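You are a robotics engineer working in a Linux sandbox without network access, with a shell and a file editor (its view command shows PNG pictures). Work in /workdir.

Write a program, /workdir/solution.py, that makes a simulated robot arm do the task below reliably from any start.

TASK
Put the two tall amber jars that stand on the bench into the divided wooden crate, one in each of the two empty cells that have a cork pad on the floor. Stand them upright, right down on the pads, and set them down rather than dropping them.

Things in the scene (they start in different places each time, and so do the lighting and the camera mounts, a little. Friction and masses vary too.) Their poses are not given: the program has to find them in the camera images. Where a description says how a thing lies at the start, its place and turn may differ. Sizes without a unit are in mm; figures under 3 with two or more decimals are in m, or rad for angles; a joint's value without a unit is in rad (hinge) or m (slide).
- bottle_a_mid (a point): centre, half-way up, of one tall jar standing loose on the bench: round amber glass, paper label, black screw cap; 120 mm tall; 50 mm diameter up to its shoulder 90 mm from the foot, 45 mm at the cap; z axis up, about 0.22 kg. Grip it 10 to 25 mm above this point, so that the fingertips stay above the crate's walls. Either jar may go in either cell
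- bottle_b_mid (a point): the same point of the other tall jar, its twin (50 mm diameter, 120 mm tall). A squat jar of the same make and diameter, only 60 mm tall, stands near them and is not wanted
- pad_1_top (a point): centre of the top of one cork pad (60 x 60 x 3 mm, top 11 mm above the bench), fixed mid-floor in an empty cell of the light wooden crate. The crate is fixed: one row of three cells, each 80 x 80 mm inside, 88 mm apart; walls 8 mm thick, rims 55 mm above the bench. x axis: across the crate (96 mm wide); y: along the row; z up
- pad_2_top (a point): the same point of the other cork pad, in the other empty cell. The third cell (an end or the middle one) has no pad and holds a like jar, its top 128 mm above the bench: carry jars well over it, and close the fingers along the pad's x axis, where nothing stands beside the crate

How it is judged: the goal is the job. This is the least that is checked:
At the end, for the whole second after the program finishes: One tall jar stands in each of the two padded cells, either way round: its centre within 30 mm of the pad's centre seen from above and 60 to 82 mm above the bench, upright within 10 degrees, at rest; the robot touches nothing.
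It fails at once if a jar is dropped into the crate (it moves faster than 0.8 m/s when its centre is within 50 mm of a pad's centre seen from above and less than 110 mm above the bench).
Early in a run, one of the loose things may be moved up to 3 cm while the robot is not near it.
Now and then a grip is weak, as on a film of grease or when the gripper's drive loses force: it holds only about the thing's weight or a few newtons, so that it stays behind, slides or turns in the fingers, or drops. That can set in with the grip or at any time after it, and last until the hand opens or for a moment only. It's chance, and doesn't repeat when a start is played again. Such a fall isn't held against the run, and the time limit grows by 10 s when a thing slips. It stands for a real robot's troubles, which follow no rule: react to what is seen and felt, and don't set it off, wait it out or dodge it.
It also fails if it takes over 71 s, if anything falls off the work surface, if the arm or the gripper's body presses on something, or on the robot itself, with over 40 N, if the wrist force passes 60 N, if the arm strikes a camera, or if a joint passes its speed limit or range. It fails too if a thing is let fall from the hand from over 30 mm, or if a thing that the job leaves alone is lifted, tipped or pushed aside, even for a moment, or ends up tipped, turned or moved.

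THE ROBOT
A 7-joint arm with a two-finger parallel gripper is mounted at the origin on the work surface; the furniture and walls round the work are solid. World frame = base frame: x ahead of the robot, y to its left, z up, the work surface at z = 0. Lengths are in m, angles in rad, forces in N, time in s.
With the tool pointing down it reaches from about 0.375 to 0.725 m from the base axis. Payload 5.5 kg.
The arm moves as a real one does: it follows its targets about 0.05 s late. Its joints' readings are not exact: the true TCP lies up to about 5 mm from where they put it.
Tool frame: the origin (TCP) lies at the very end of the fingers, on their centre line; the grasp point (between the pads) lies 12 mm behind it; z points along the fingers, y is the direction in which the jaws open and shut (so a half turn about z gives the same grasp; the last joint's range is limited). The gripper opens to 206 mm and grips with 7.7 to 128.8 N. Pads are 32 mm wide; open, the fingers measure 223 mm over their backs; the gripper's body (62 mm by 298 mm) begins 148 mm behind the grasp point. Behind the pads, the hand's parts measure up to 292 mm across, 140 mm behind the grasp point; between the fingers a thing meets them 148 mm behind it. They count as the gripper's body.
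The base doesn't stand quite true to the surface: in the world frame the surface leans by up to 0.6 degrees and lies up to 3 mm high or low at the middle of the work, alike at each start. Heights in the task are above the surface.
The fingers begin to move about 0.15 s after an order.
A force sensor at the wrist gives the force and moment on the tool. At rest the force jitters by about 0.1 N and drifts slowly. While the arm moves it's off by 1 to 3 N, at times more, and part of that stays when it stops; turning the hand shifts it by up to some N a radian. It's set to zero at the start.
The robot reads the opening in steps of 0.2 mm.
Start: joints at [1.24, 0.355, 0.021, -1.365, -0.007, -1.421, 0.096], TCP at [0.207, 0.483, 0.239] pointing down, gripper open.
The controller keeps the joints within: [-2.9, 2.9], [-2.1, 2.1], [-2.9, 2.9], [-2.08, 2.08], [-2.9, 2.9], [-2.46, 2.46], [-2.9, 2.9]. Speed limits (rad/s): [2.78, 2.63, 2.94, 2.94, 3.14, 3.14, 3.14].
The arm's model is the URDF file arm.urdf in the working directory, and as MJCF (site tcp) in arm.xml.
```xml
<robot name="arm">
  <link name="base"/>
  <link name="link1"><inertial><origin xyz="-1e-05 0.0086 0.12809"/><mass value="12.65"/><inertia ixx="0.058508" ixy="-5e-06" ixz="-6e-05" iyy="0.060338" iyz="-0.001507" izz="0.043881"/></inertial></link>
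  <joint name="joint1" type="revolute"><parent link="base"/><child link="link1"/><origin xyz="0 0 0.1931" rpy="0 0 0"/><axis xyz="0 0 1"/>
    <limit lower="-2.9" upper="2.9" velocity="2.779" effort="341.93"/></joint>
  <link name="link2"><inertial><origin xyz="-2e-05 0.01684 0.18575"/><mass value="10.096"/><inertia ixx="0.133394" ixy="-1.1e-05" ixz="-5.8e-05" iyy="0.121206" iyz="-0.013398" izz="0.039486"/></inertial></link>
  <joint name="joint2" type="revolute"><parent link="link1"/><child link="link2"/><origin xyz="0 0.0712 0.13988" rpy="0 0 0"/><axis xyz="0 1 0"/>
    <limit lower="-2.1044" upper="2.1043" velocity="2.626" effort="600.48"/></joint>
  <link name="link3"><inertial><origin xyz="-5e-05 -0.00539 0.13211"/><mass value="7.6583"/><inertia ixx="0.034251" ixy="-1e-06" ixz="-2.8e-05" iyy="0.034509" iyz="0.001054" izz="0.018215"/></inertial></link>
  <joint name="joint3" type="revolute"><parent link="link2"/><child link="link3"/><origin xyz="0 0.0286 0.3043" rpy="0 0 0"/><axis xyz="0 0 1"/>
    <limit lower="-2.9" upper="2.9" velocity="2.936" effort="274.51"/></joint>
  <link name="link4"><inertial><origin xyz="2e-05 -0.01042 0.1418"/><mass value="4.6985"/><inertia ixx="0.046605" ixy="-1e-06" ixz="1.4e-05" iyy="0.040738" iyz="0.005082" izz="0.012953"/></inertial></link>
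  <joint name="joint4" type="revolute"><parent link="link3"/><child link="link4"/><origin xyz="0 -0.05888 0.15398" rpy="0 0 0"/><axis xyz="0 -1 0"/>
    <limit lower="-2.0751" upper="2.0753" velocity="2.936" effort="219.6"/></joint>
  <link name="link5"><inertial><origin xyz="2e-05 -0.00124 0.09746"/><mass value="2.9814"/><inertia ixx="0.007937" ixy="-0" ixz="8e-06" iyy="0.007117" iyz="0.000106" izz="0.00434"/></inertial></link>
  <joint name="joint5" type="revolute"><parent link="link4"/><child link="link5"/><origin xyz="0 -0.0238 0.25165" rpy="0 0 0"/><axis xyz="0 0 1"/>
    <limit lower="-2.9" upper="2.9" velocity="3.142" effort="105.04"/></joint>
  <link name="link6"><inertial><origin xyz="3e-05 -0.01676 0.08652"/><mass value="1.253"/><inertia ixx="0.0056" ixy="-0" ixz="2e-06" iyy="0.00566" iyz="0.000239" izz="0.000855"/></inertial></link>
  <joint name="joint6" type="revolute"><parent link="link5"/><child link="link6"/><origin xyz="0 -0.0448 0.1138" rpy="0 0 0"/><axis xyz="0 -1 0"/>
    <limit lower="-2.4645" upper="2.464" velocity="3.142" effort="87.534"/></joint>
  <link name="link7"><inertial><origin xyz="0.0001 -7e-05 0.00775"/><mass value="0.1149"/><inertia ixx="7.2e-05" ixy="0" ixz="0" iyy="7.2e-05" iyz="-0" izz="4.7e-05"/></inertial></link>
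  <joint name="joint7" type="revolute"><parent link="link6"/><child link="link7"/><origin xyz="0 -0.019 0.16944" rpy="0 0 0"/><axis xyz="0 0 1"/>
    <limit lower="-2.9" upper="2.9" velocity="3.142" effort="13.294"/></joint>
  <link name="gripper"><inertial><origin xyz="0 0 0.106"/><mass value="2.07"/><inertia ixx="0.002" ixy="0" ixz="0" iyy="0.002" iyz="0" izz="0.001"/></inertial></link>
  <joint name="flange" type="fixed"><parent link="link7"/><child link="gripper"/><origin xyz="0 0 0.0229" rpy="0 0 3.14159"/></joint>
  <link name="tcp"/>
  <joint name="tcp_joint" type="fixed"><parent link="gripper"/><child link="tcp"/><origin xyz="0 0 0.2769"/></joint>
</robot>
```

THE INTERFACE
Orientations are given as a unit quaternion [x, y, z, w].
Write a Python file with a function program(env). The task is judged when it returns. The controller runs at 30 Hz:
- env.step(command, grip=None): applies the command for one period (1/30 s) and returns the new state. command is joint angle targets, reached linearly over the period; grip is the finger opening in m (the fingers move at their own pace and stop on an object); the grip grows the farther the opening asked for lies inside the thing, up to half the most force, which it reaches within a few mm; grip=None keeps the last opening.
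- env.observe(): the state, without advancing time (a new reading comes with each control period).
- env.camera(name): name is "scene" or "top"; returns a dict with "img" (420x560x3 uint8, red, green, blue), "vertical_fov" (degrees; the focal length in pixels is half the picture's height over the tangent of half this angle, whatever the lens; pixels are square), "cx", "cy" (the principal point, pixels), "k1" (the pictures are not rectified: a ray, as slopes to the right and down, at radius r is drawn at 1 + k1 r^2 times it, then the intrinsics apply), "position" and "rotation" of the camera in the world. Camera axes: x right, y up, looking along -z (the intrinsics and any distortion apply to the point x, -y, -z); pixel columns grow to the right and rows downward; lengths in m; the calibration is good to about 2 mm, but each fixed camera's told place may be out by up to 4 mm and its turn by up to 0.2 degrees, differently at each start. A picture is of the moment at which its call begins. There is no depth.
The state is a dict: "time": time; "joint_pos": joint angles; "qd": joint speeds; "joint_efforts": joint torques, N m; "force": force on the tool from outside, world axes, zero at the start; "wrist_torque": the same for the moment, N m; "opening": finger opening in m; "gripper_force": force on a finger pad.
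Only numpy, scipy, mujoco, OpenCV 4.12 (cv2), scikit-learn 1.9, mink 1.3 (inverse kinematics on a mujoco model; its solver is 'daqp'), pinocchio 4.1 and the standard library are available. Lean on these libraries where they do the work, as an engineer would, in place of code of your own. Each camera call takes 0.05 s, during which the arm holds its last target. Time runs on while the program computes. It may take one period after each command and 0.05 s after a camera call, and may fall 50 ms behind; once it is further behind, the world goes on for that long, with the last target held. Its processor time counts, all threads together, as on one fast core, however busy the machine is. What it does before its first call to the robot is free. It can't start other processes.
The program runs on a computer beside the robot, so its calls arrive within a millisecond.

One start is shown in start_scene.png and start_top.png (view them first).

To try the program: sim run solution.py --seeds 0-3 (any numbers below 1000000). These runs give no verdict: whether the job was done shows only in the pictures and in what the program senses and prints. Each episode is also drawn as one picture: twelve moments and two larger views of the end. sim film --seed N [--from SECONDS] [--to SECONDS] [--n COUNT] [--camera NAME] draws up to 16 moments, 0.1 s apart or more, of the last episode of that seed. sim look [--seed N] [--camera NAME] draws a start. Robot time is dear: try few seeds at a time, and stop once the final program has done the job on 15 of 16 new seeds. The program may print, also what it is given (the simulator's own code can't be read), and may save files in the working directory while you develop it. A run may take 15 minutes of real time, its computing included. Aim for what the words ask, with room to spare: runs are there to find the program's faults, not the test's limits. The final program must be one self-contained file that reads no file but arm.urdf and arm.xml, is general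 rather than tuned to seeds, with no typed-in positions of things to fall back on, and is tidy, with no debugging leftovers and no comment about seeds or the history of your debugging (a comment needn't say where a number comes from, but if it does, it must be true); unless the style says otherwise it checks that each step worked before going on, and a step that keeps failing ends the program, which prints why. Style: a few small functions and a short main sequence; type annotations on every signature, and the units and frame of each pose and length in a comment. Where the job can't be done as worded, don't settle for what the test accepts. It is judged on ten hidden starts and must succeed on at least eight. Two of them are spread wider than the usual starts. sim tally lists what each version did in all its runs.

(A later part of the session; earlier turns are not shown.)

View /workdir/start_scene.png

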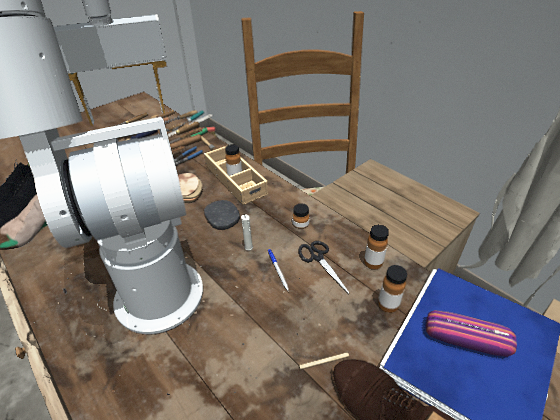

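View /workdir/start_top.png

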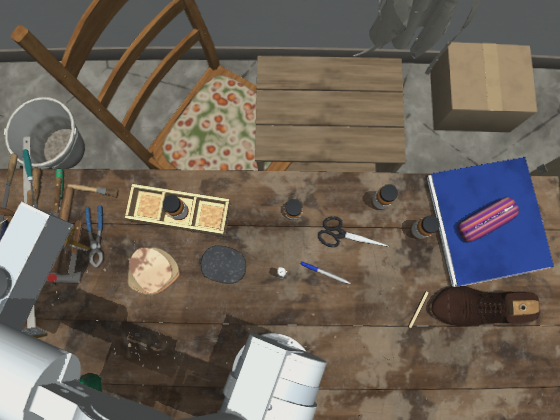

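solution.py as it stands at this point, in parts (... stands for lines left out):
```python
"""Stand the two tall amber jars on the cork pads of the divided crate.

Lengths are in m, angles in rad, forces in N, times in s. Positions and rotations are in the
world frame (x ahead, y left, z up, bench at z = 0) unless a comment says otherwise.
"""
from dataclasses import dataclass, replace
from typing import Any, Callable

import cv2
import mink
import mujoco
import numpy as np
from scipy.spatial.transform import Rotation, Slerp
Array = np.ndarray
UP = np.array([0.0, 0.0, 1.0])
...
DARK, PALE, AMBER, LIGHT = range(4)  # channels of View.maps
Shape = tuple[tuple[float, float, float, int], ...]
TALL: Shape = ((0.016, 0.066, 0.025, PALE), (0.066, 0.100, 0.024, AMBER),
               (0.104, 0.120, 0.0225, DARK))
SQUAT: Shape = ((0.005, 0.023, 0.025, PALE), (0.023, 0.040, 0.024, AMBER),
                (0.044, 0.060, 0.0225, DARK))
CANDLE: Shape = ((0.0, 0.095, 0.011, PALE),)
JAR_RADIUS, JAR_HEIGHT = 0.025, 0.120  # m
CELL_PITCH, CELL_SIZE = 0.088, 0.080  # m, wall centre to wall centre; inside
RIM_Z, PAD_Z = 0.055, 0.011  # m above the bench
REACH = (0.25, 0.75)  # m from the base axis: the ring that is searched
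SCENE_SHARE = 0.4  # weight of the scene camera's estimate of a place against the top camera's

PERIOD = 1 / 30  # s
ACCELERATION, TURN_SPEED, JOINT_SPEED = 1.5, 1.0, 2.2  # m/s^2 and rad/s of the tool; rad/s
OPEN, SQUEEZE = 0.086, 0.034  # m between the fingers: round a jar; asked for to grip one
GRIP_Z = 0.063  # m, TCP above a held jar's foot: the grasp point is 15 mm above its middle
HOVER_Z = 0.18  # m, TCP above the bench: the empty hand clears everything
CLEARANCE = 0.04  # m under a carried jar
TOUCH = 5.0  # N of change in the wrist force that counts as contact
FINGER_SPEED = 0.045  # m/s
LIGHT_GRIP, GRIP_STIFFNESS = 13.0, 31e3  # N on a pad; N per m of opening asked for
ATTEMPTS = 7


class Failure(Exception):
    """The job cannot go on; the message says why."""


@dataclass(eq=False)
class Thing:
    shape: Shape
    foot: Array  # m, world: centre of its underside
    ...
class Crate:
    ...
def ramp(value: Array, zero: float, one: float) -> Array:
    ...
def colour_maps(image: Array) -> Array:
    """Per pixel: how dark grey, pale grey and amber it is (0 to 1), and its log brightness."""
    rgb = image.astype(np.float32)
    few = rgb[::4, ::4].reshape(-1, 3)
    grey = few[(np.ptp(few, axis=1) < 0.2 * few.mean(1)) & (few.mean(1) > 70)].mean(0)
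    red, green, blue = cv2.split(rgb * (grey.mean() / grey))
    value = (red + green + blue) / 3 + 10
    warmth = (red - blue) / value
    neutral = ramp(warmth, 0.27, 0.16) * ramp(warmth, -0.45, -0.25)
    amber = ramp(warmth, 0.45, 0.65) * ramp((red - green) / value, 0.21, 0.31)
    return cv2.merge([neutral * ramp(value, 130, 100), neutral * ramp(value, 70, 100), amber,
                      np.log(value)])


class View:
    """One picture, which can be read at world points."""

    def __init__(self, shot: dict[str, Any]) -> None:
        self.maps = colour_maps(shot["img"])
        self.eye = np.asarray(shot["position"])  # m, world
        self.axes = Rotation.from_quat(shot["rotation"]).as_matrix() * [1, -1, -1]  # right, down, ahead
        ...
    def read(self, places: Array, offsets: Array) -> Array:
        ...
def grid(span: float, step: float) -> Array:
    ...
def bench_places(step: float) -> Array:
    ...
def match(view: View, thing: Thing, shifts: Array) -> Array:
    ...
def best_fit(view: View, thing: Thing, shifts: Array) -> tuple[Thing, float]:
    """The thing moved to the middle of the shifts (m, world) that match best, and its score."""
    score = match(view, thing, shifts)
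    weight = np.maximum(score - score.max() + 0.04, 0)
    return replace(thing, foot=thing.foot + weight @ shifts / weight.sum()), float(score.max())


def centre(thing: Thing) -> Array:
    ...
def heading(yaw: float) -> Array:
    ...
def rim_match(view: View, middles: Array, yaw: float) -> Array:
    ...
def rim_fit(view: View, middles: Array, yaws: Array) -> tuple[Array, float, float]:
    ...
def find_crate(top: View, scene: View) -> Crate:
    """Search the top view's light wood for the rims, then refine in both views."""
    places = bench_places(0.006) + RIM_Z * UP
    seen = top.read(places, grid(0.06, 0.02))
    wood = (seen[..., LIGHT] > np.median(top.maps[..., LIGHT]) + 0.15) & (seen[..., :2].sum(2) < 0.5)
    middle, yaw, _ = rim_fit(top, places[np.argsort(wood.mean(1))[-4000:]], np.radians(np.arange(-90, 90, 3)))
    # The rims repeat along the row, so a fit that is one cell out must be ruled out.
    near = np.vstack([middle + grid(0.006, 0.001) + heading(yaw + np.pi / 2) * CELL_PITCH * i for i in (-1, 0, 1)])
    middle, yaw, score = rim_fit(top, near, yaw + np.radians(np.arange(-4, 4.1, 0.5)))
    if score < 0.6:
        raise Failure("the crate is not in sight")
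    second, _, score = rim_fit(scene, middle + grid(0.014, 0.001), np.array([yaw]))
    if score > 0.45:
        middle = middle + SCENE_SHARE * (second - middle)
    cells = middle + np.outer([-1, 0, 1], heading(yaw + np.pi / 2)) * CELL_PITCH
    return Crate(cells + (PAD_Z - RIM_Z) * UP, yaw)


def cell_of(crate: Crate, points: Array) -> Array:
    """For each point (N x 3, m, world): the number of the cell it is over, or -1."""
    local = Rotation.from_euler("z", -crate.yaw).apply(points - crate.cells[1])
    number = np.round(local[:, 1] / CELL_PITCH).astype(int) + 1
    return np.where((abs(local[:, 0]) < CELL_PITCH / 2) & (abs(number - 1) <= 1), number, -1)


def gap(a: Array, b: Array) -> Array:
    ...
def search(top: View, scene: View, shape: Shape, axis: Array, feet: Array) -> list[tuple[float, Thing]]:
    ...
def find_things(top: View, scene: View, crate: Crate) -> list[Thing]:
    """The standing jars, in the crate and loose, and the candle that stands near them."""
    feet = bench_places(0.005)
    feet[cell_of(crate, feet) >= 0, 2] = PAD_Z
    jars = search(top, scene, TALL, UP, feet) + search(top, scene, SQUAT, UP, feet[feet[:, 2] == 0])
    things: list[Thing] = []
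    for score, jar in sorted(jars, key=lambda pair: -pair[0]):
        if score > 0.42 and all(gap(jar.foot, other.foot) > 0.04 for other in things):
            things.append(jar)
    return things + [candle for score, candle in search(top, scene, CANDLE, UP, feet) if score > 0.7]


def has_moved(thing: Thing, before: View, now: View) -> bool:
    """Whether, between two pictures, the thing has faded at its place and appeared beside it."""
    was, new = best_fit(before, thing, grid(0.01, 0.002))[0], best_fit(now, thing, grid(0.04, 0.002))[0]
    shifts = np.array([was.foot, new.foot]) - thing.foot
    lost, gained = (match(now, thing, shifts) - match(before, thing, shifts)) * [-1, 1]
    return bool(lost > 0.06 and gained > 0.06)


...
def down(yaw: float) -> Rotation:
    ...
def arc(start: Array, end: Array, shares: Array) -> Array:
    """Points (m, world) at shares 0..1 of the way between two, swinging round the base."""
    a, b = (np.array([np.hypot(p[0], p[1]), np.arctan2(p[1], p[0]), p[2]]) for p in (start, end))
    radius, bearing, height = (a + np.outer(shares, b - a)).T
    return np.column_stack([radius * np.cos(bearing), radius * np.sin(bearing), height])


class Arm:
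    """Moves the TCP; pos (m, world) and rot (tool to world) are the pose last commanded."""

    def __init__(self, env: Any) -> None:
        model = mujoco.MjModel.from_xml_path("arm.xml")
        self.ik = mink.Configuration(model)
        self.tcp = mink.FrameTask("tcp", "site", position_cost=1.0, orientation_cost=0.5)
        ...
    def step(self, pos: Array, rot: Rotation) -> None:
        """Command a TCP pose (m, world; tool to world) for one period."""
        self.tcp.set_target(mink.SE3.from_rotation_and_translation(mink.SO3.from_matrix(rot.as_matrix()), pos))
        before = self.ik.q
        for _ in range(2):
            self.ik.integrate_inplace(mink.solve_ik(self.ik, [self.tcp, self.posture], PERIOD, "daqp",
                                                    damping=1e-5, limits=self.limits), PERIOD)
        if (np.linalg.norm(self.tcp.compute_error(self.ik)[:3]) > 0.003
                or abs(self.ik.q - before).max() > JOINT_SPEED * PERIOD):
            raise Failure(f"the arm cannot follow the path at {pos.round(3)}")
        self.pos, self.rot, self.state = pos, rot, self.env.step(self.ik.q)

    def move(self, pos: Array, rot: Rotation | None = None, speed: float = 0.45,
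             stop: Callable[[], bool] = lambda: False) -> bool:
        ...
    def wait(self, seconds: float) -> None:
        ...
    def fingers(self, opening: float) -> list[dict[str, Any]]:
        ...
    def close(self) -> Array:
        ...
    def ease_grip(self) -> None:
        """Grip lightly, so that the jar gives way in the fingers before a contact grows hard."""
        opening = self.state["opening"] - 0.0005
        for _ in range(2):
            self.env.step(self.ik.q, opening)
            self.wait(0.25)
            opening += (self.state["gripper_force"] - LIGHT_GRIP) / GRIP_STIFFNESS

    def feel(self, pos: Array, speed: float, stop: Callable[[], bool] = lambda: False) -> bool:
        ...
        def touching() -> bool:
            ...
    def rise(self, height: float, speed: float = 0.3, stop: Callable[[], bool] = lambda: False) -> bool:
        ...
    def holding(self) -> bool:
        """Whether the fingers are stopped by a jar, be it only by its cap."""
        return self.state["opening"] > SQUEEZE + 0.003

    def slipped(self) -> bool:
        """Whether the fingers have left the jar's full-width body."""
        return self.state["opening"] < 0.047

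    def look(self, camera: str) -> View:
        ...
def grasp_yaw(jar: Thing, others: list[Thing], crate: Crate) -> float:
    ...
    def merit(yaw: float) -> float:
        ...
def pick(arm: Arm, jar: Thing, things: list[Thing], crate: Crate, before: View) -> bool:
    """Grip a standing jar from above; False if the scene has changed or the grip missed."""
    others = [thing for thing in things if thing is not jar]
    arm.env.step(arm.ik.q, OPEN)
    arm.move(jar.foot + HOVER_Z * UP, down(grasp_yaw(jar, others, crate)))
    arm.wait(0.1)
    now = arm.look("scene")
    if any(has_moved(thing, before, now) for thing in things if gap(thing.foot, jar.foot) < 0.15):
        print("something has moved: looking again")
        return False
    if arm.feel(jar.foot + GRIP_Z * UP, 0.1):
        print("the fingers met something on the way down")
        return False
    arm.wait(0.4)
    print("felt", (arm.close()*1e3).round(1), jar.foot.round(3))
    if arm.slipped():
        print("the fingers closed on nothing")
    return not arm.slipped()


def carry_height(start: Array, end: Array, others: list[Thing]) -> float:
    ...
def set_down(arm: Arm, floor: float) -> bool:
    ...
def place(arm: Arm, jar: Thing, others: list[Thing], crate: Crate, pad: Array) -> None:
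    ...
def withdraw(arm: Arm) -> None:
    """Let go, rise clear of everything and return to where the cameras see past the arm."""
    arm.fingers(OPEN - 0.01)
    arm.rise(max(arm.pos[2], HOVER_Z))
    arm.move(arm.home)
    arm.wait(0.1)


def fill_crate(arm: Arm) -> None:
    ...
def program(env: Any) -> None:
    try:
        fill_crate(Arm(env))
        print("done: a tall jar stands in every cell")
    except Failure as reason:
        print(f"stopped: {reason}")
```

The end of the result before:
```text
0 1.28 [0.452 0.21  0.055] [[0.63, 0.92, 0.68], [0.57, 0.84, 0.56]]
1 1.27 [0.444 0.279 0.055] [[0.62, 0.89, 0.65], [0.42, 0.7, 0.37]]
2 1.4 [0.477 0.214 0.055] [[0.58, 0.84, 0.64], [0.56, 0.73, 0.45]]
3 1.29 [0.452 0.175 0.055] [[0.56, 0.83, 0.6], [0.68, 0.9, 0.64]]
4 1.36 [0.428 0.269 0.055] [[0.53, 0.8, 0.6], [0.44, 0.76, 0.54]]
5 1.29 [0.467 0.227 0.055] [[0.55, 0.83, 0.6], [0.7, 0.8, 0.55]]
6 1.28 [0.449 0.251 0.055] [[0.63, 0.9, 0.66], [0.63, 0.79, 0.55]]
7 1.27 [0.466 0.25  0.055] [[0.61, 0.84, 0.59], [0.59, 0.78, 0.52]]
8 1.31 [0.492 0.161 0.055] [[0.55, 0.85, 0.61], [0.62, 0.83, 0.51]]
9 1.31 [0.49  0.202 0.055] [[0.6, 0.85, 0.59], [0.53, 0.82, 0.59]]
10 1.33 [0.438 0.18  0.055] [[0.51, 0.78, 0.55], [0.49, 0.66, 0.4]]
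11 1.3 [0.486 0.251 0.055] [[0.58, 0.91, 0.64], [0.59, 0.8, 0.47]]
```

```bash
cd /workdir/dev; cat > t5.py <<'E'
import pickle,sys,time
sys.path.insert(0,"/workdir")
from solution import *
m=mujoco.MjModel.from_xml_path("../arm.xml");d=mujoco.MjData(m)
def fk(q): d.qpos[:]=q;mujoco.mj_kinematics(m,d);return d.site_xpos[0].copy(),d.site_xmat[0].reshape(3,3).copy()
ims=[]
for h in "7bef62 a3c2ee 27b5c5 a2ac83 a1a2fa ce06a0".split():
    L,S=pickle.load(open(f"data/run_{h}.pkl","rb"))
    for n,t,shot in S:
        s=min(L,key=lambda l:abs(l[2]["time"]-t))[2]
        if n=="scene" and s["gripper_force"]>30:
            p,R=fk(s["joint_pos"]);v=View(shot);jaws=R[:,1];t0=time.process_time()
            side=np.cross(UP,v.eye-p);side/=np.linalg.norm(side)
            sh=np.array([side*a-UP*b for a in np.arange(-.012,.0121,.002) for b in np.arange(-.009,.061,.003)])
            res=[]
            for a in range(-30,31,3):
                ax=Rotation.from_rotvec(jaws*np.radians(a)).apply(UP);th=Thing(TALL,p+.012*UP-ax*.075,ax)
                f,sc=best_fit(v,th,sh);res.append((sc,a,(f.foot-th.foot)))
            b=max(res,key=lambda r:r[0]);w=np.maximum(np.array([r[0] for r in res])-b[0]+.04,0)
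            print(h,round(b[0],2),b[1],round(w@[r[1] for r in res]/w.sum(),1),(b[2]*1e3).round(),np.round([r[0] for r in res][5:16],2),round(time.process_time()-t0,2))
            q=(p-v.eye)@v.axes;u,w=(q[:2]/q[2]*v.focal+[v.cx,v.cy]).astype(int)
            ims.append(cv2.resize(shot["img"][w-40:w+40,u-25:u+25,::-1],None,fx=5,fy=5,interpolation=cv2.INTER_NEAREST))
cv2.imwrite("z.png",np.vstack([np.hstack(ims[:6]),np.hstack(ims[6:12])]))
E
python3 t5.py
```

View /workdir/dev/z.png

```text
7bef62 0.6 -30 -28.6 [10. -6. -4.] [0.52 0.49 0.48 0.46 0.46 0.46 0.48 0.47 0.47 0.45 0.45] 0.03
7bef62 0.59 0 1.5 [-1.  1.  4.] [0.46 0.47 0.51 0.54 0.57 0.59 0.59 0.57 0.54 0.52 0.49] 0.03
a3c2ee 0.62 3 1.8 [-1.  1.  4.] [0.44 0.48 0.51 0.49 0.54 0.61 0.62 0.58 0.52 0.48 0.45] 0.03
a3c2ee 0.53 -3 0.2 [-2.  1.  3.] [0.42 0.41 0.45 0.47 0.53 0.52 0.52 0.49 0.42 0.39 0.38] 0.03
27b5c5 0.54 3 -9.8 [-1.  1.  6.] [0.43 0.43 0.46 0.5  0.52 0.52 0.54 0.51 0.48 0.46 0.43] 0.03
27b5c5 0.54 0 0.5 [-2.  1.  4.] [0.42 0.43 0.44 0.47 0.5  0.54 0.53 0.52 0.47 0.44 0.42] 0.03
a2ac83 0.5 6 3.9 [ 4. -2.  6.] [0.42 0.44 0.46 0.46 0.48 0.48 0.49 0.5  0.47 0.48 0.44] 0.03
a2ac83 0.52 3 2.2 [-2.  1.  4.] [0.41 0.43 0.44 0.48 0.49 0.51 0.52 0.51 0.48 0.45 0.42] 0.03
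a1a2fa 0.58 0 -9.8 [ 2. -1.  6.] [0.47 0.46 0.46 0.47 0.53 0.58 0.57 0.53 0.51 0.47 0.44] 0.03
a1a2fa 0.66 3 1.6 [ 1. -1.  9.] [0.45 0.49 0.52 0.54 0.61 0.65 0.66 0.61 0.54 0.53 0.49] 0.03
ce06a0 0.64 -3 -3.0 [ 3. -2.  0.] [0.52 0.56 0.6  0.62 0.64 0.63 0.6  0.58 0.53 0.52 0.5 ] 0.03
ce06a0 0.64 3 2.9 [-0.  0.  3.] [0.45 0.45 0.45 0.49 0.56 0.63 0.64 0.61 0.61 0.56 0.48] 0.03
```

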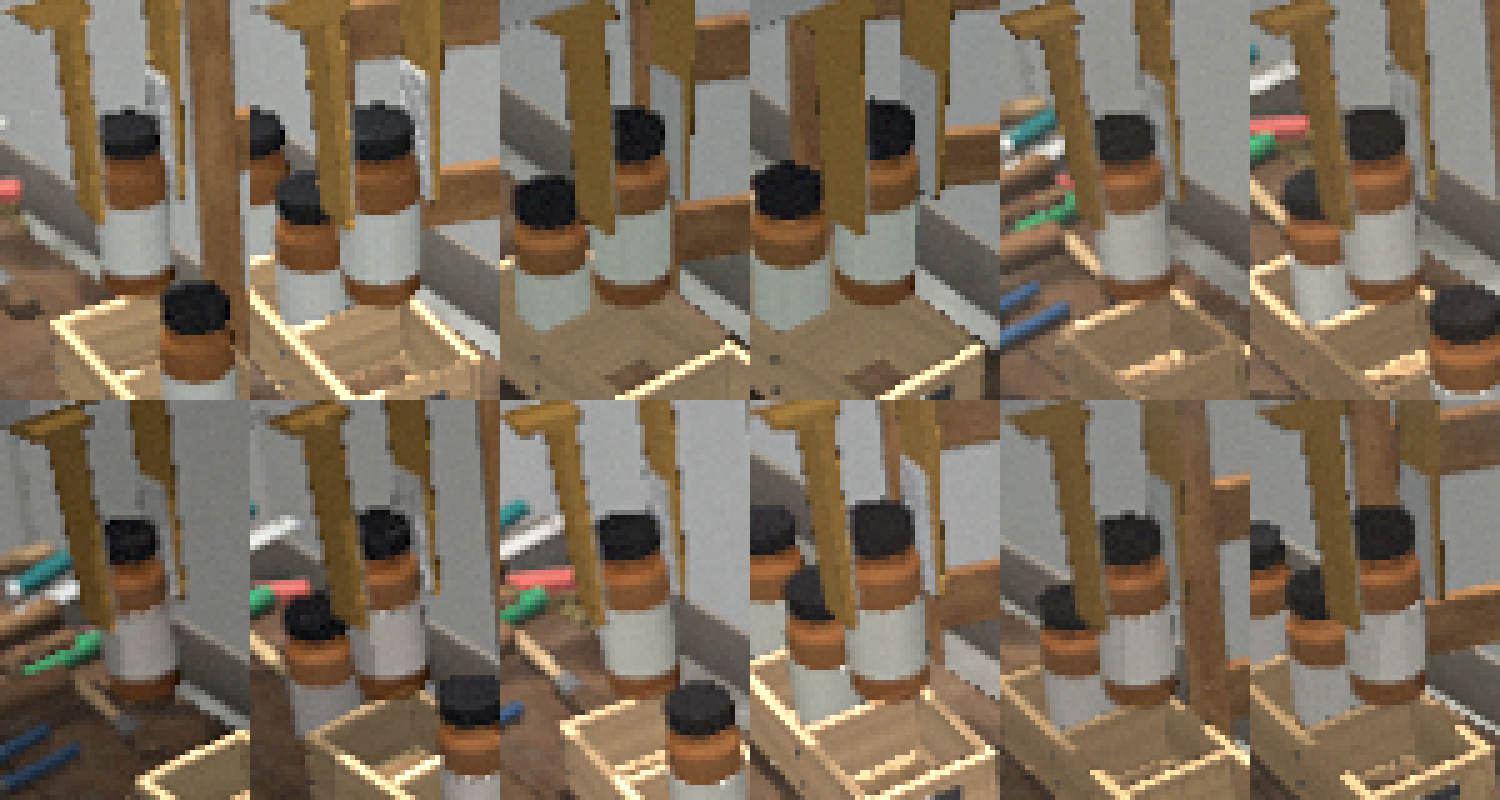

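```bash
cd /workdir; cat > solution.py <<'E'
"""Stand the two tall amber jars on the cork pads of the divided crate.

Lengths are in m, angles in rad, forces in N, times in s. "World" is the robot's base frame:
x ahead, y left, z up, the bench at z = 0.
"""
from dataclasses import dataclass, replace
from typing import Any, Callable

import cv2
import mink
import mujoco
import numpy as np
from scipy.spatial.transform import Rotation, Slerp

Array = np.ndarray
UP = np.array([0.0, 0.0, 1.0])

DARK, PALE, AMBER, LIGHT = range(4)  # channels of View.maps
# A shape is a stack of round bands: (m above the foot from, to, radius in m, colour).
Shape = tuple[tuple[float, float, float, int], ...]
TALL: Shape = ((0.016, 0.066, 0.025, PALE), (0.066, 0.100, 0.024, AMBER), (0.104, 0.120, 0.0225, DARK))
SQUAT: Shape = ((0.005, 0.023, 0.025, PALE), (0.023, 0.040, 0.024, AMBER), (0.044, 0.060, 0.0225, DARK))
CANDLE: Shape = ((0.0, 0.095, 0.011, PALE),)
JAR_WIDTH = 0.050  # m
CELL_PITCH = 0.088  # m between the middles of a cell's walls, both ways
RIM_Z, PAD_Z = 0.055, 0.011  # m above the bench
SCENE_SHARE = 0.4  # weight of the scene camera's estimate of a place against the top camera's

PERIOD = 1 / 30  # s
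ACCELERATION, TURN_SPEED = 1.5, 1.0  # m/s^2 and rad/s of the tool
JOINT_SPEED, FINGER_SPEED = 2.2, 0.045  # rad/s; m/s
OVERREACH = 0.004  # m by which the hand lies farther from the base axis than the joints say
OPEN, SQUEEZE = 0.086, 0.034  # m between the fingers: to pass round a jar; asked for to grip it
LIGHT_GRIP, GRIP_STIFFNESS = 13.0, 31e3  # N on a pad; N per m of opening asked for
TOUCH = 5.0  # N of change in the wrist force that counts as contact
GRIP_Z = 0.063  # m, TCP above a held jar's foot: the grasp point is 15 mm above its middle
BODY_SLIDE, CAP_SLIDE = 0.030, 0.060  # m a jar can slide down and be held by its body; its cap
HOVER_Z = 0.18  # m, TCP above the bench: the empty hand clears everything
ATTEMPTS = 7


class Failure(Exception):
    """The job cannot go on; the message says why."""


@dataclass(eq=False)
class Thing:
    shape: Shape
    foot: Array  # m, world: the centre of its underside; it stands upright


@dataclass
class Crate:
    cells: Array  # m, world, 3 x 3: the centre of each cell at the height of a pad's top
    yaw: float  # rad about world z: the direction across the crate


# ---------------------------------------------------------------- geometry

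def heading(yaw: float) -> Array:
    """The level unit vector (world) at a yaw (rad)."""
    return np.array([np.cos(yaw), np.sin(yaw), 0.0])


def gap(a: Array, b: Array) -> Array:
    """Distance (m), seen from above, between points (m, world)."""
    return np.linalg.norm((a - b)[..., :2], axis=-1)


def grid(span: float, step: float) -> Array:
    """Level offsets (N x 3, m, world) out to +-span (m), a step (m) apart."""
    ticks = np.arange(-span, span + step / 2, step)
    return np.stack(np.meshgrid(ticks, ticks, [0.0]), -1).reshape(-1, 3)


def bench_places(step: float) -> Array:
    """Points (N x 3, m, world), a step (m) apart, on the bench ahead and about within reach."""
    places = grid(0.75, step)
    radius = np.linalg.norm(places, axis=1)
    return places[(radius > 0.25) & (radius < 0.75) & (places[:, 0] > 0.15)]


def cell_of(crate: Crate, points: Array) -> Array:
    """For each point (N x 3, m, world): the number of the cell it is over, or -1."""
    local = Rotation.from_euler("z", -crate.yaw).apply(points - crate.cells[1])  # m, crate frame
    number = np.round(local[:, 1] / CELL_PITCH).astype(int) + 1
    return np.where((abs(local[:, 0]) < CELL_PITCH / 2) & (abs(number - 1) <= 1), number, -1)


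def down(yaw: float) -> Rotation:
    """The tool pointing down (tool to world), its jaws closing along a yaw (rad)."""
    jaws = heading(yaw)
    return Rotation.from_matrix(np.column_stack([np.cross(jaws, -UP), jaws, -UP]))


def arc(start: Array, end: Array, shares: Array) -> Array:
    """Points (m, world) at shares 0..1 of the way between two, swinging round the base."""
    a, b = (np.array([np.hypot(p[0], p[1]), np.arctan2(p[1], p[0]), p[2]]) for p in (start, end))
    radius, bearing, height = (a + np.outer(shares, b - a)).T
    return np.column_stack([radius * np.cos(bearing), radius * np.sin(bearing), height])


# ---------------------------------------------------------------- seeing

def ramp(value: Array, zero: float, one: float) -> Array:
    """A soft threshold: 0 at zero, 1 at one."""
    return np.clip((value - zero) / (one - zero), 0, 1)


def colour_maps(image: Array) -> Array:
    """Per pixel, white-balanced: how dark grey, pale grey and amber it is, and its log brightness."""
    rgb = image.astype(np.float32)
    few = rgb[::4, ::4].reshape(-1, 3)
    grey = few[(np.ptp(few, axis=1) < 0.2 * few.mean(1)) & (few.mean(1) > 70)].mean(0)
    red, green, blue = cv2.split(rgb * (grey.mean() / grey))
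    value = (red + green + blue) / 3 + 10
    warmth = (red - blue) / value
    neutral = ramp(warmth, 0.27, 0.16) * ramp(warmth, -0.45, -0.25)
    amber = ramp(warmth, 0.45, 0.65) * ramp((red - green) / value, 0.21, 0.31)
    return cv2.merge([neutral * ramp(value, 130, 100), neutral * ramp(value, 70, 100), amber, np.log(value)])


class View:
    """One picture, which can be read at world points."""

    def __init__(self, shot: dict[str, Any]) -> None:
        self.maps = colour_maps(shot["img"])
        self.eye = np.asarray(shot["position"])  # m, world
        self.axes = Rotation.from_quat(shot["rotation"]).as_matrix() * [1, -1, -1]  # right, down, ahead
        self.focal = len(self.maps) / 2 / np.tan(np.radians(shot["vertical_fov"]) / 2)  # pixels
        self.cx, self.cy, self.k1 = shot["cx"], shot["cy"], shot["k1"]

    def read(self, places: Array, offsets: Array) -> Array:
        """The maps (N x M x 4) at every place (N x 3) plus every offset (M x 3), in m, world."""
        base, step = np.float32((places - self.eye) @ self.axes), np.float32(offsets @ self.axes)
        x, y, depth = (base[:, None, i] + step[:, i] for i in range(3))  # m, camera frame
        x, y = x / depth, y / depth
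        scale = self.focal * (1 + self.k1 * np.minimum(x**2 + y**2, 1))
        return cv2.remap(self.maps, np.float32(x * scale + self.cx), np.float32(y * scale + self.cy),
                         cv2.INTER_LINEAR)


def match(view: View, thing: Thing, shifts: Array) -> Array:
    """How well (1 at best) the thing's colours show and end at its outline, per shift (m, world)."""
    sight = view.eye - thing.foot
    near = np.array([heading(np.arctan2(sight[1], sight[0]) + a) for a in np.radians(range(-90, 91, 30))])
    score = np.zeros(len(shifts))
    for low, high, radius, colour in thing.shape:
        levels = np.linspace(low + 0.004, high - 0.004, 3)[:, None, None] * UP
        inside = (levels + near[1:-1] * radius).reshape(-1, 3)  # m from the foot, world axes
        outside = (levels + near[[0, -1]] * (radius + 0.004)).reshape(-1, 3)
        if high == thing.shape[-1][1]:  # the top band also shows its upper face
            inside = np.vstack([inside[:5], high * UP - near * (radius - 0.003)])
            outside = np.vstack([low * UP + near * (radius + 0.004), high * UP - near * (radius + 0.003)])
        seen = view.read(thing.foot + shifts, np.vstack([inside, outside]))[..., colour]
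        score += seen[:, :len(inside)].mean(1) - 0.6 * seen[:, len(inside):].mean(1)
    return score / len(thing.shape)


def best_fit(view: View, thing: Thing, shifts: Array) -> tuple[Thing, float]:
    """The thing moved to the middle of the shifts (m, world) that match best, and its score."""
    score = match(view, thing, shifts)
    weight = np.maximum(score - score.max() + 0.04, 0)
    return replace(thing, foot=thing.foot + weight @ shifts / weight.sum()), float(score.max())


def search(top: View, scene: View, shape: Shape, feet: Array) -> list[tuple[float, Thing]]:
    """Things of one shape near any of the feet (N x 3, m, world), scored in both views."""
    _, height, _, colour = shape[-1]
    feet = feet[top.read(feet, UP[None] * (height - 0.008))[:, 0, colour] > 0.5]
    tiles = np.floor(feet[:, :2] / 0.15) @ [100, 1]  # the line of sight varies little in a tile
    score = np.zeros(len(feet))
    for tile in np.unique(tiles):
        middle = feet[tiles == tile].mean(0)
        score[tiles == tile] = match(top, Thing(shape, middle), feet[tiles == tile] - middle)
    found = []
    while score.max(initial=0) > 0.35 and len(found) < 6:
        thing, first = best_fit(top, Thing(shape, feet[score.argmax()]), grid(0.005, 0.001))
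        other, second = best_fit(scene, thing, grid(0.012, 0.002))
        if second > 0.5:
            thing.foot = thing.foot + SCENE_SHARE * (other.foot - thing.foot)
        found.append(((first + second) / 2, thing))
        score[gap(feet, thing.foot) < 0.035] = 0
    return found


def find_things(top: View, scene: View, crate: Crate) -> list[Thing]:
    """The standing jars, in the crate and loose, and the candle that stands near them."""
    feet = bench_places(0.005)
    feet[cell_of(crate, feet) >= 0, 2] = PAD_Z
    jars = search(top, scene, TALL, feet) + search(top, scene, SQUAT, feet[feet[:, 2] == 0])
    things: list[Thing] = []
    for score, jar in sorted(jars, key=lambda pair: -pair[0]):
        if score > 0.42 and all(gap(jar.foot, other.foot) > 0.04 for other in things):
            things.append(jar)
    return things + [candle for score, candle in search(top, scene, CANDLE, feet) if score > 0.7]


def has_moved(thing: Thing, before: View, now: View) -> bool:
    """Whether, between two pictures, the thing has faded at its place and appeared beside it."""
    was, new = best_fit(before, thing, grid(0.01, 0.002))[0], best_fit(now, thing, grid(0.04, 0.002))[0]
    shifts = np.array([was.foot, new.foot]) - thing.foot
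    at_old, at_new = match(now, thing, shifts) - match(before, thing, shifts)
    return bool(at_old < -0.06 and at_new > 0.06)


def rim_match(view: View, middles: Array, yaw: float) -> Array:
    """How much brighter than their sides the rims show, per crate middle (m, world) at a yaw (rad)."""
    across, along = heading(yaw), heading(yaw + np.pi / 2)
    rims = [(x, y, across) for x in (-0.5, 0.5) for y in np.linspace(-1.33, 1.33, 9)]
    rims += [(x, y, along) for x in (-0.3, 0.0, 0.3) for y in (-1.5, -0.5, 0.5, 1.5)]
    offsets = np.array([(across * x + along * y) * CELL_PITCH + normal * aside
                        for aside in (0, -0.008, 0.008) for x, y, normal in rims])  # m, world
    on, left, right = np.split(view.read(middles, offsets)[..., LIGHT], 3, axis=1)
    return (np.clip(on - left, -0.4, 0.4) + np.clip(on - right, -0.4, 0.4)).mean(1) / 0.8


def rim_fit(view: View, middles: Array, yaws: Array) -> tuple[Array, float, float]:
    """The best of the crate middles (m, world, at rim height) and yaws (rad), and its score."""
    score = np.array([rim_match(view, middles, yaw) for yaw in yaws])
    i, j = np.unravel_index(score.argmax(), score.shape)
    return middles[j], float(yaws[i]), float(score.max())


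def find_crate(top: View, scene: View) -> Crate:
    """Search the top view's light wood for the rims, then refine in both views."""
    places = bench_places(0.006) + RIM_Z * UP
    seen = top.read(places, grid(0.06, 0.02))
    wood = (seen[..., LIGHT] > np.median(top.maps[..., LIGHT]) + 0.15) & (seen[..., DARK] + seen[..., PALE] < 0.5)
    middle, yaw, _ = rim_fit(top, places[np.argsort(wood.mean(1))[-4000:]], np.radians(range(-90, 90, 3)))
    # The rims repeat along the row, so the places one cell further are tried as well.
    row = np.outer([-1, 0, 1], heading(yaw + np.pi / 2)) * CELL_PITCH
    near = (middle + row[:, None] + grid(0.007, 0.001)).reshape(-1, 3)
    middle, yaw, score = rim_fit(top, near, yaw + np.radians(np.arange(-4, 4.1, 0.5)))
    if score < 0.55:
        raise Failure("the crate is not in sight")
    second, _, score = rim_fit(scene, middle + grid(0.014, 0.001), np.array([yaw]))
    if score > 0.45:
        middle = middle + SCENE_SHARE * (second - middle)
    row = np.outer([-1, 0, 1], heading(yaw + np.pi / 2)) * CELL_PITCH
    return Crate(middle + row + (PAD_Z - RIM_Z) * UP, yaw)


# ---------------------------------------------------------------- moving

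class Arm:
    """Moves the TCP; pos (m, world) and rot (tool to world) are the pose last commanded."""

    def __init__(self, env: Any) -> None:
        model = mujoco.MjModel.from_xml_path("arm.xml")
        self.ik = mink.Configuration(model)
        self.tcp = mink.FrameTask("tcp", "site", position_cost=1.0, orientation_cost=0.15)
        self.elbow = mink.PostureTask(model, cost=[0, 0, 0.02, 0, 0, 0, 0])
        self.elbow.set_target(np.zeros(7))
        self.limits = [mink.ConfigurationLimit(model, min_distance_from_limits=0.02)]
        self.env, self.state = env, env.observe()
        self.ik.update(np.array(self.state["joint_pos"]))
        pose = self.ik.get_transform_frame_to_world("tcp", "site")
        self.pos = pose.translation() + self.overreach(pose.translation())
        self.rot = Rotation.from_matrix(pose.rotation().as_matrix())
        self.home = (self.pos, self.rot)  # here the arm hides none of the work from the cameras

    @staticmethod
    def overreach(pos: Array) -> Array:
        """The true TCP less the one the joints give (m, world), near a point (m, world)."""
        return OVERREACH * heading(np.arctan2(pos[1], pos[0]))

    def step(self, pos: Array, rot: Rotation) -> None:
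        """Command a TCP pose (m, world; tool to world) for one period."""
        self.tcp.set_target(mink.SE3.from_rotation_and_translation(mink.SO3.from_matrix(rot.as_matrix()),
                                                                   pos - self.overreach(pos)))
        before = self.ik.q
        for _ in range(2):
            rates = mink.solve_ik(self.ik, [self.tcp, self.elbow], PERIOD, "daqp", 1e-5, limits=self.limits)
            self.ik.integrate_inplace(rates, PERIOD)
        if (np.linalg.norm(self.tcp.compute_error(self.ik)[:3]) > 0.005
                or abs(self.ik.q - before).max() > JOINT_SPEED * PERIOD):
            raise Failure(f"the arm cannot follow its path at {pos.round(3)}")
        self.pos, self.rot, self.state = pos, rot, self.env.step(self.ik.q)

    def move(self, pos: Array, rot: Rotation, speed: float, stop: Callable[[], bool] = lambda: False) -> bool:
        """Go to a TCP pose (m, world; tool to world) at a speed (m/s); False if stop() ended it."""
        turn = Slerp([0, 1], Rotation.concatenate([self.rot, rot]))
        length = np.linalg.norm(pos - self.pos)
        cruise = max(length / speed, (rot * self.rot.inv()).magnitude() / TURN_SPEED, 0.1)  # s
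        blend = np.clip(2 * length / cruise / ACCELERATION, 0.3, 0.7)  # s to get up to speed
        pace = np.convolve(np.ones(int(np.ceil(cruise / PERIOD))), np.hanning(int(blend / PERIOD) + 2)[1:-1])
        shares = np.minimum(np.cumsum(pace) / pace.sum(), 1)
        for point, rotation in zip(arc(self.pos, pos, shares), turn(shares)):
            self.step(point, rotation)
            if stop():
                return False
        return True

    def to_height(self, z: float, speed: float, stop: Callable[[], bool] = lambda: False) -> bool:
        """Go straight up or down to z (m, world) at a speed (m/s); False if stop() ended it."""
        return self.move(np.append(self.pos[:2], z), self.rot, speed, stop)

    def feel_down(self, z: float, speed: float) -> bool:
        """Go down towards z (m, world) at a speed (m/s); True if a lasting contact stopped it."""
        self.wait(0.15)
        rest = self.state["force"]

        def touching() -> bool:
            return np.linalg.norm(self.state["force"] - rest) > TOUCH

        for _ in range(5):
            if self.to_height(z, speed, touching):
                return False
            self.wait(0.1)
            if touching():
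                break
        return True

    def wait(self, seconds: float, opening: float | None = None) -> None:
        """Hold still, asking for a finger opening (m) if one is given."""
        for _ in range(round(seconds / PERIOD)):
            self.state = self.env.step(self.ik.q, opening)

    def fingers(self, opening: float) -> list[dict[str, Any]]:
        """Take the fingers gently to an opening (m); return the states on the way."""
        start = self.state["opening"]
        widths = np.linspace(start, opening, int(abs(opening - start) / FINGER_SPEED / PERIOD) + 2)
        states = [self.env.step(self.ik.q, float(width)) for width in widths]
        self.wait(0.3)
        return states

    def close(self) -> Array:
        """Grip a jar; return where it stood from the TCP (m, world), felt as the first finger met it."""
        states = self.fingers(SQUEEZE)
        jaws = self.rot.apply([0, 1, 0])
        moment = np.array([state["wrist_torque"] @ np.cross(jaws, UP) for state in states])  # N m
        moment -= moment[:5].mean()
        first = np.argmax(abs(moment) > 0.045)
        lead = (states[first]["opening"] - JAR_WIDTH) / 2 if first else 0.0
        return jaws * np.sign(moment[first]) * np.clip(lead, 0, 0.008)

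    def ease_grip(self) -> None:
        """Grip lightly, so that the jar gives way in the fingers before a contact grows hard."""
        opening = self.state["opening"] - 0.0005
        self.wait(0.3, opening)
        self.wait(0.2, opening + (self.state["gripper_force"] - LIGHT_GRIP) / GRIP_STIFFNESS)

    def holding(self) -> bool:
        """Whether the fingers are stopped by a jar, be it only by its cap."""
        return self.state["opening"] > SQUEEZE + 0.003

    def slipped(self) -> bool:
        """Whether the fingers have left the jar's full-width body."""
        return self.state["opening"] < JAR_WIDTH - 0.003

    def look(self, camera: str) -> View:
        return View(self.env.camera(camera))


# ---------------------------------------------------------------- the job

def grasp_yaw(jar: Thing, others: list[Thing], crate: Crate) -> float:
    """The yaw (rad, world) of the jaws that keeps the open fingers clear and needs least turning."""
    posts = [(thing.foot, thing.shape[0][2]) for thing in others]  # centre (m, world), radius (m)
    posts += [(cell, 0.055) for cell in crate.cells]

    def merit(yaw: float) -> float:
        backs = np.array([jar.foot + heading(yaw) * x + heading(yaw + np.pi / 2) * y
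                          for x in (-OPEN / 2 - 0.012, OPEN / 2 + 0.012) for y in (-0.016, 0, 0.016)])
        room = min(gap(backs, centre).min() - radius for centre, radius in posts)
        return min(room, 0.025) - 0.004 * abs(yaw - crate.yaw)

    yaws = crate.yaw + np.radians(range(-135, 91, 5))
    last_joint_limit = np.arctan2(jar.foot[1], jar.foot[0]) + np.radians(60)
    return max(yaws[yaws < last_joint_limit], key=merit)


def carry_height(start: Array, end: Array, others: list[Thing]) -> float:
    """The TCP's z (m, world) at which even a slipped jar clears all between two points (m, world)."""
    way = arc(start, end, np.linspace(0, 1, 50))
    tops = [thing.foot[2] + thing.shape[-1][1] for thing in others if gap(way, thing.foot).min() < 0.07]
    return max(tops + [RIM_Z]) + CAP_SLIDE + GRIP_Z


def pick(arm: Arm, jar: Thing, others: list[Thing], crate: Crate, before: View) -> Array | None:
    """Grip a jar; return the hand's aiming correction (m, world), or None if it did not work."""
    arm.wait(PERIOD, OPEN)
    arm.move(jar.foot + HOVER_Z * UP, down(grasp_yaw(jar, others, crate)), 0.45)
    arm.wait(0.1)
    now = arm.look("scene")
    if any(has_moved(thing, before, now) for thing in [jar] + others if gap(thing.foot, jar.foot) < 0.15):
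        print("something has moved since the last look")
        return None
    if arm.feel_down(GRIP_Z, 0.09):
        print("the fingers met something on the way down")
        return None
    arm.wait(0.4)
    correction = arm.close()
    if arm.slipped():
        print("the fingers missed the jar")
        return None
    return correction


def set_down(arm: Arm, floor: float) -> bool:
    """Lower the held jar onto a floor (z, m, world); False if it is stopped too high to be on it."""
    standing = floor + GRIP_Z  # m, world: the TCP's z when a jar that has not slid stands there
    slide = CAP_SLIDE if arm.slipped() else BODY_SLIDE
    arm.to_height(min(arm.pos[2], RIM_Z + GRIP_Z + slide), 0.15)
    if arm.holding():
        arm.ease_grip()
        if not arm.feel_down(standing + 0.007, 0.04) and not arm.feel_down(standing - 0.008, 0.006):
            print("the floor was not felt")
    return not arm.holding() or arm.pos[2] < standing + slide


def place(arm: Arm, target: Array, others: list[Thing], crate: Crate) -> None:
    """Stand the held jar at a target (m, world) in the crate, or failing that back where it was."""
    spot, rot = arm.pos, arm.rot  # the TCP's pose at the grip (m, world; tool to world)
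    height = carry_height(spot, target, others)
    if arm.to_height(height, 0.15, arm.slipped):
        arm.move(np.append(target[:2], height), down(crate.yaw), 0.25)
        if arm.slipped():
            print("the jar slid in the fingers on the way" if arm.holding() else "the jar fell on the way")
        if not arm.holding() or set_down(arm, PAD_Z):
            return
        print("the jar stopped short of the pad: taking it back")
        arm.fingers(SQUEEZE)
        arm.to_height(height, 0.15)
        arm.move(np.append(spot[:2], height), rot, 0.25)
    else:
        print("the jar slipped as it was lifted")
        arm.wait(0.2)
    if arm.holding() and not set_down(arm, 0.0):
        raise Failure("the jar cannot be put back on the bench")


def withdraw(arm: Arm) -> None:
    """Let go, rise clear of everything and return to where the cameras see past the arm."""
    arm.fingers(max(arm.state["opening"], OPEN - 0.01))
    arm.to_height(max(arm.pos[2], HOVER_Z), 0.25)
    arm.move(*arm.home, 0.45)
    arm.wait(0.1)


def work_left(things: list[Thing], crate: Crate) -> tuple[list[Thing], list[Array]]:
    """The tall jars still on the bench, and the tops (m, world) of the pads still free."""
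    tall = [thing for thing in things if thing.shape == TALL]
    cells = cell_of(crate, np.array([jar.foot for jar in tall]).reshape(-1, 3))
    offsets = {cell: gap(jar.foot, crate.cells[cell]) for jar, cell in zip(tall, cells) if cell >= 0}
    print("jars off their cells' centres (mm):", [round(1000 * offsets[cell]) for cell in sorted(offsets)])
    if any(offset > 0.025 for offset in offsets.values()):
        raise Failure("a jar leans in its cell or rests on the rim")
    loose = [jar for jar, cell in zip(tall, cells) if cell < 0]
    return loose, [pad for cell, pad in enumerate(crate.cells) if cell not in offsets]


def fill_crate(arm: Arm) -> None:
    """Look, move one jar, and look again, until a jar is seen standing in every cell."""
    crate = find_crate(arm.look("top"), arm.look("scene"))
    reason = "the jars could not be placed"
    for _ in range(ATTEMPTS):
        top, scene = arm.look("top"), arm.look("scene")
        things = find_things(top, scene, crate)
        loose, pads = work_left(things, crate)
        if not pads:
            return
        if len(loose) < len(pads):
            reason = "a tall jar is not seen standing: it may have fallen over"
            arm.wait(0.5)
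            continue
        # Nearest jar to farthest pad first, so that no jar is carried over its twin.
        jar = min(loose, key=lambda thing: gap(thing.foot, crate.cells[1]))
        pad = max(pads, key=lambda point: gap(point, jar.foot))
        others = [thing for thing in things if thing is not jar]
        correction = pick(arm, jar, others, crate, scene)
        if correction is not None:
            place(arm, pad + correction, others, crate)
        withdraw(arm)
    raise Failure(reason)


def program(env: Any) -> None:
    try:
        fill_crate(Arm(env))
        print("done: a tall jar stands in every cell")
    except Failure as reason:
        print(f"stopped: {reason}")
E
cat > dev/t6.py <<'E'
import sys,os,pickle,time
sys.path.insert(0,"/workdir");os.chdir("/workdir")
from solution import *
class E:
    q=np.array([1.24,0.355,0.021,-1.365,-0.007,-1.421,0.096]);vm=0;qm=np.zeros(7)
    def observe(s): return dict(joint_pos=s.q)
    def step(s,q,g=None): s.vm=max(s.vm,abs(q-s.q).max()*30);s.qm=np.maximum(s.qm,abs(q));s.q=q.copy();return s.observe()
for r,b in [(.34,-10),(.36,-10),(.38,-30),(.5,-50),(.65,-45),(.7,-35),(.45,10)]:
  for cy,dy in [(-.5,-135),(.5,-135),(.5,90),(0,0)]:
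    e=E();a=Arm(e);p=r*heading(np.radians(b));y=min(cy+np.radians(dy),np.radians(b+60))
    try:
        a.move(p+UP*HOVER_Z,down(y),.45);a.to_height(GRIP_Z,.09);err=a.tcp.compute_error(a.ik)
        a.to_height(.254,.15);a.move(np.array([.52,.42,.254]),down(cy),.25);a.to_height(.07,.15);a.to_height(.18,.25);a.move(*a.home,.45)
        print(r,b,cy,dy,"ok",round(np.linalg.norm(err[:3])*1e3,1),round(np.degrees(np.linalg.norm(err[3:])),1),round(e.vm,2),e.qm.round(2))
    except Failure as f: print(r,b,cy,dy,f)
# perception under changed exposure and tint
rng=np.random.default_rng(0);bad=0
for i in range(12):
    d=pickle.load(open(f"dev/data/s{i}.pkl","rb"));ref=None
    for g in (1,.6,.75,1.3):
        V=[]
        for n in ("top","scene"):
            s=dict(d[n]);s["img"]=np.clip(s["img"]*g*(1+rng.uniform(-.06,.06,3)*(g!=1))+rng.normal(0,2*(g!=1),s["img"].shape),0,255).astype(np.uint8);V.append(View(s))
        try:
            c=find_crate(*V);T=find_things(*V,c)
            res=np.array(sorted([t.foot.tolist() for t in T if t.shape==TALL],key=lambda p:p[1])+c.cells.tolist())
            if ref is None: ref=res
            print(i,g,sorted(t.shape[-1][1] for t in T),round(abs(res-ref).max()*1e3,1) if res.shape==ref.shape else "BAD")
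        except Failure as f: print(i,g,f)
E
OMP_NUM_THREADS=1 python3 dev/t6.py
```

```text
0.34 -10 -0.5 -135 ok 1.5 1.7 0.78 [1.25 0.77 0.35 2.06 0.14 1.69 1.25]
0.34 -10 0.5 -135 ok 1.5 1.7 1.51 [1.25 0.77 0.35 2.06 0.14 1.69 1.32]
0.34 -10 0.5 90 ok 1.5 1.7 1.99 [1.25 0.77 0.35 2.06 0.14 1.69 2.62]
0.34 -10 0 0 ok 1.5 1.7 1.35 [1.25 0.77 0.35 2.06 0.14 1.69 1.75]
0.36 -10 -0.5 -135 ok 0.9 1.0 0.69 [1.25 0.77 0.21 2.06 0.08 1.69 1.24]
0.36 -10 0.5 -135 ok 0.9 1.0 1.51 [1.25 0.77 0.21 2.06 0.08 1.69 1.32]
0.36 -10 0.5 90 ok 0.9 1.0 1.99 [1.25 0.77 0.21 2.06 0.08 1.69 2.57]
0.36 -10 0 0 ok 0.9 1.0 1.32 [1.25 0.77 0.21 2.06 0.08 1.69 1.7 ]
0.38 -30 -0.5 -135 ok 0.3 0.4 0.69 [1.25 0.77 0.08 2.06 0.03 1.69 0.89]
0.38 -30 0.5 -135 ok 0.3 0.4 1.51 [1.25 0.77 0.08 2.06 0.03 1.69 1.32]
0.38 -30 0.5 90 ok 0.3 0.4 1.69 [1.25 0.77 0.08 2.06 0.03 1.69 2.52]
0.38 -30 0 0 ok 0.3 0.4 1.35 [1.25 0.77 0.08 2.06 0.03 1.69 2.  ]
0.5 -50 -0.5 -135 ok 0.0 0.0 0.82 [1.25 0.77 0.   1.75 0.   1.69 0.51]
0.5 -50 0.5 -135 ok 0.0 0.0 1.51 [1.25 0.77 0.   1.75 0.   1.69 1.32]
0.5 -50 0.5 90 ok 0.0 0.0 1.51 [1.25 0.77 0.   1.75 0.   1.69 2.52]
0.5 -50 0 0 ok 0.0 0.0 1.24 [1.25 0.77 0.   1.75 0.   1.69 2.35]
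0.65 -45 -0.5 -135 ok 0.0 0.0 0.8 [1.25 0.77 0.   1.36 0.   1.69 0.57]
0.65 -45 0.5 -135 ok 0.0 0.0 1.51 [1.25 0.77 0.   1.36 0.   1.69 1.32]
0.65 -45 0.5 90 ok 0.0 0.0 1.51 [1.25 0.77 0.   1.36 0.   1.69 2.55]
0.65 -45 0 0 ok 0.0 0.0 1.24 [1.25 0.77 0.   1.36 0.   1.69 2.28]
0.7 -35 -0.5 -135 ok 0.0 0.0 0.73 [1.25 0.85 0.   1.36 0.   1.79 0.74]
0.7 -35 0.5 -135 ok 0.0 0.0 1.51 [1.25 0.85 0.   1.36 0.   1.79 1.32]
0.7 -35 0.5 90 ok 0.0 0.0 1.51 [1.25 0.85 0.   1.36 0.   1.79 2.55]
0.7 -35 0 0 ok 0.0 0.0 1.24 [1.25 0.85 0.   1.36 0.   1.79 2.11]
0.45 10 -0.5 -135 ok 0.0 0.0 0.8 [1.25 0.77 0.   1.9  0.   1.69 1.56]
0.45 10 0.5 -135 ok 0.0 0.0 1.51 [1.25 0.77 0.   1.9  0.   1.69 1.32]
0.45 10 0.5 90 ok 0.0 0.0 1.6 [1.25 0.77 0.   1.9  0.   1.69 2.51]
0.45 10 0 0 ok 0.0 0.0 1.3 [1.25 0.77 0.   1.9  0.   1.69 1.29]
0 1 [0.06, 0.095, 0.12, 0.12, 0.12] 0.0
0 0.6 [0.06, 0.095, 0.12, 0.12, 0.12] 0.6
0 0.75 [0.06, 0.095, 0.12, 0.12, 0.12] 0.4
0 1.3 [0.06, 0.095, 0.12, 0.12, 0.12] 0.4
1 1 [0.06, 0.095, 0.12, 0.12, 0.12] 0.0
1 0.6 [0.06, 0.12, 0.12] BAD
1 0.75 [0.06, 0.095, 0.12, 0.12, 0.12] 0.7
1 1.3 [0.06, 0.095, 0.12, 0.12, 0.12] 1.3
2 1 [0.06, 0.095, 0.12, 0.12, 0.12] 0.0
2 0.6 [0.06, 0.12, 0.12, 0.12] 1.1
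2 0.75 [0.06, 0.095, 0.12, 0.12, 0.12] 0.6
2 1.3 [0.06, 0.095, 0.12, 0.12, 0.12] 0.5
3 1 [0.06, 0.095, 0.12, 0.12, 0.12] 0.0
3 0.6 [0.06, 0.12, 0.12, 0.12] 2.0
3 0.75 [0.06, 0.095, 0.12, 0.12, 0.12] 0.4
3 1.3 [0.06, 0.095, 0.12, 0.12, 0.12] 0.6
4 1 [0.06, 0.095, 0.12, 0.12, 0.12] 0.0
4 0.6 [0.06, 0.12, 0.12, 0.12] 0.9
4 0.75 [0.06, 0.095, 0.12, 0.12, 0.12] 0.5
4 1.3 [0.06, 0.095, 0.12, 0.12, 0.12] 0.4
5 1 [0.06, 0.095, 0.12, 0.12, 0.12] 0.0
5 0.6 [0.06, 0.12, 0.12, 0.12] 0.7
5 0.75 [0.06, 0.095, 0.12, 0.12, 0.12] 0.6
5 1.3 [0.06, 0.095, 0.12, 0.12, 0.12] 1.2
6 1 [0.06, 0.095, 0.12, 0.12, 0.12] 0.0
6 0.6 [0.06, 0.12, 0.12, 0.12] 1.3
6 0.75 [0.06, 0.095, 0.12, 0.12, 0.12] 0.7
6 1.3 [0.06, 0.095, 0.12, 0.12, 0.12] 0.6
7 1 [0.06, 0.095, 0.12, 0.12, 0.12] 0.0
7 0.6 [0.06, 0.12, 0.12, 0.12] 1.1
7 0.75 [0.06, 0.095, 0.12, 0.12, 0.12] 0.4
7 1.3 [0.06, 0.095, 0.12, 0.12, 0.12] 1.2
8 1 [0.06, 0.095, 0.12, 0.12, 0.12] 0.0
8 0.6 [0.06, 0.12, 0.12, 0.12] 0.9
8 0.75 [0.06, 0.12, 0.12, 0.12] 1.0
8 1.3 [0.06, 0.095, 0.12, 0.12, 0.12] 0.4
9 1 [0.06, 0.095, 0.12, 0.12, 0.12] 0.0
9 0.6 [0.06, 0.095, 0.12, 0.12, 0.12] 1.1
9 0.75 [0.06, 0.095, 0.12, 0.12, 0.12] 2.3
9 1.3 [0.06, 0.095, 0.12, 0.12, 0.12] 1.9
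10 1 [0.06, 0.095, 0.12, 0.12, 0.12] 0.0
10 0.6 [0.06, 0.095, 0.12, 0.12, 0.12] 1.0
10 0.75 [0.06, 0.095, 0.12, 0.12, 0.12] 0.6
10 1.3 [0.06, 0.095, 0.12, 0.12, 0.12] 1.4
11 1 [0.06, 0.095, 0.12, 0.12, 0.12] 0.0
11 0.6 [0.06, 0.12, 0.12] BAD
11 0.75 [0.06, 0.095, 0.12, 0.12, 0.12] 0.7
11 1.3 [0.06, 0.095, 0.12, 0.12, 0.12] 2.1
```

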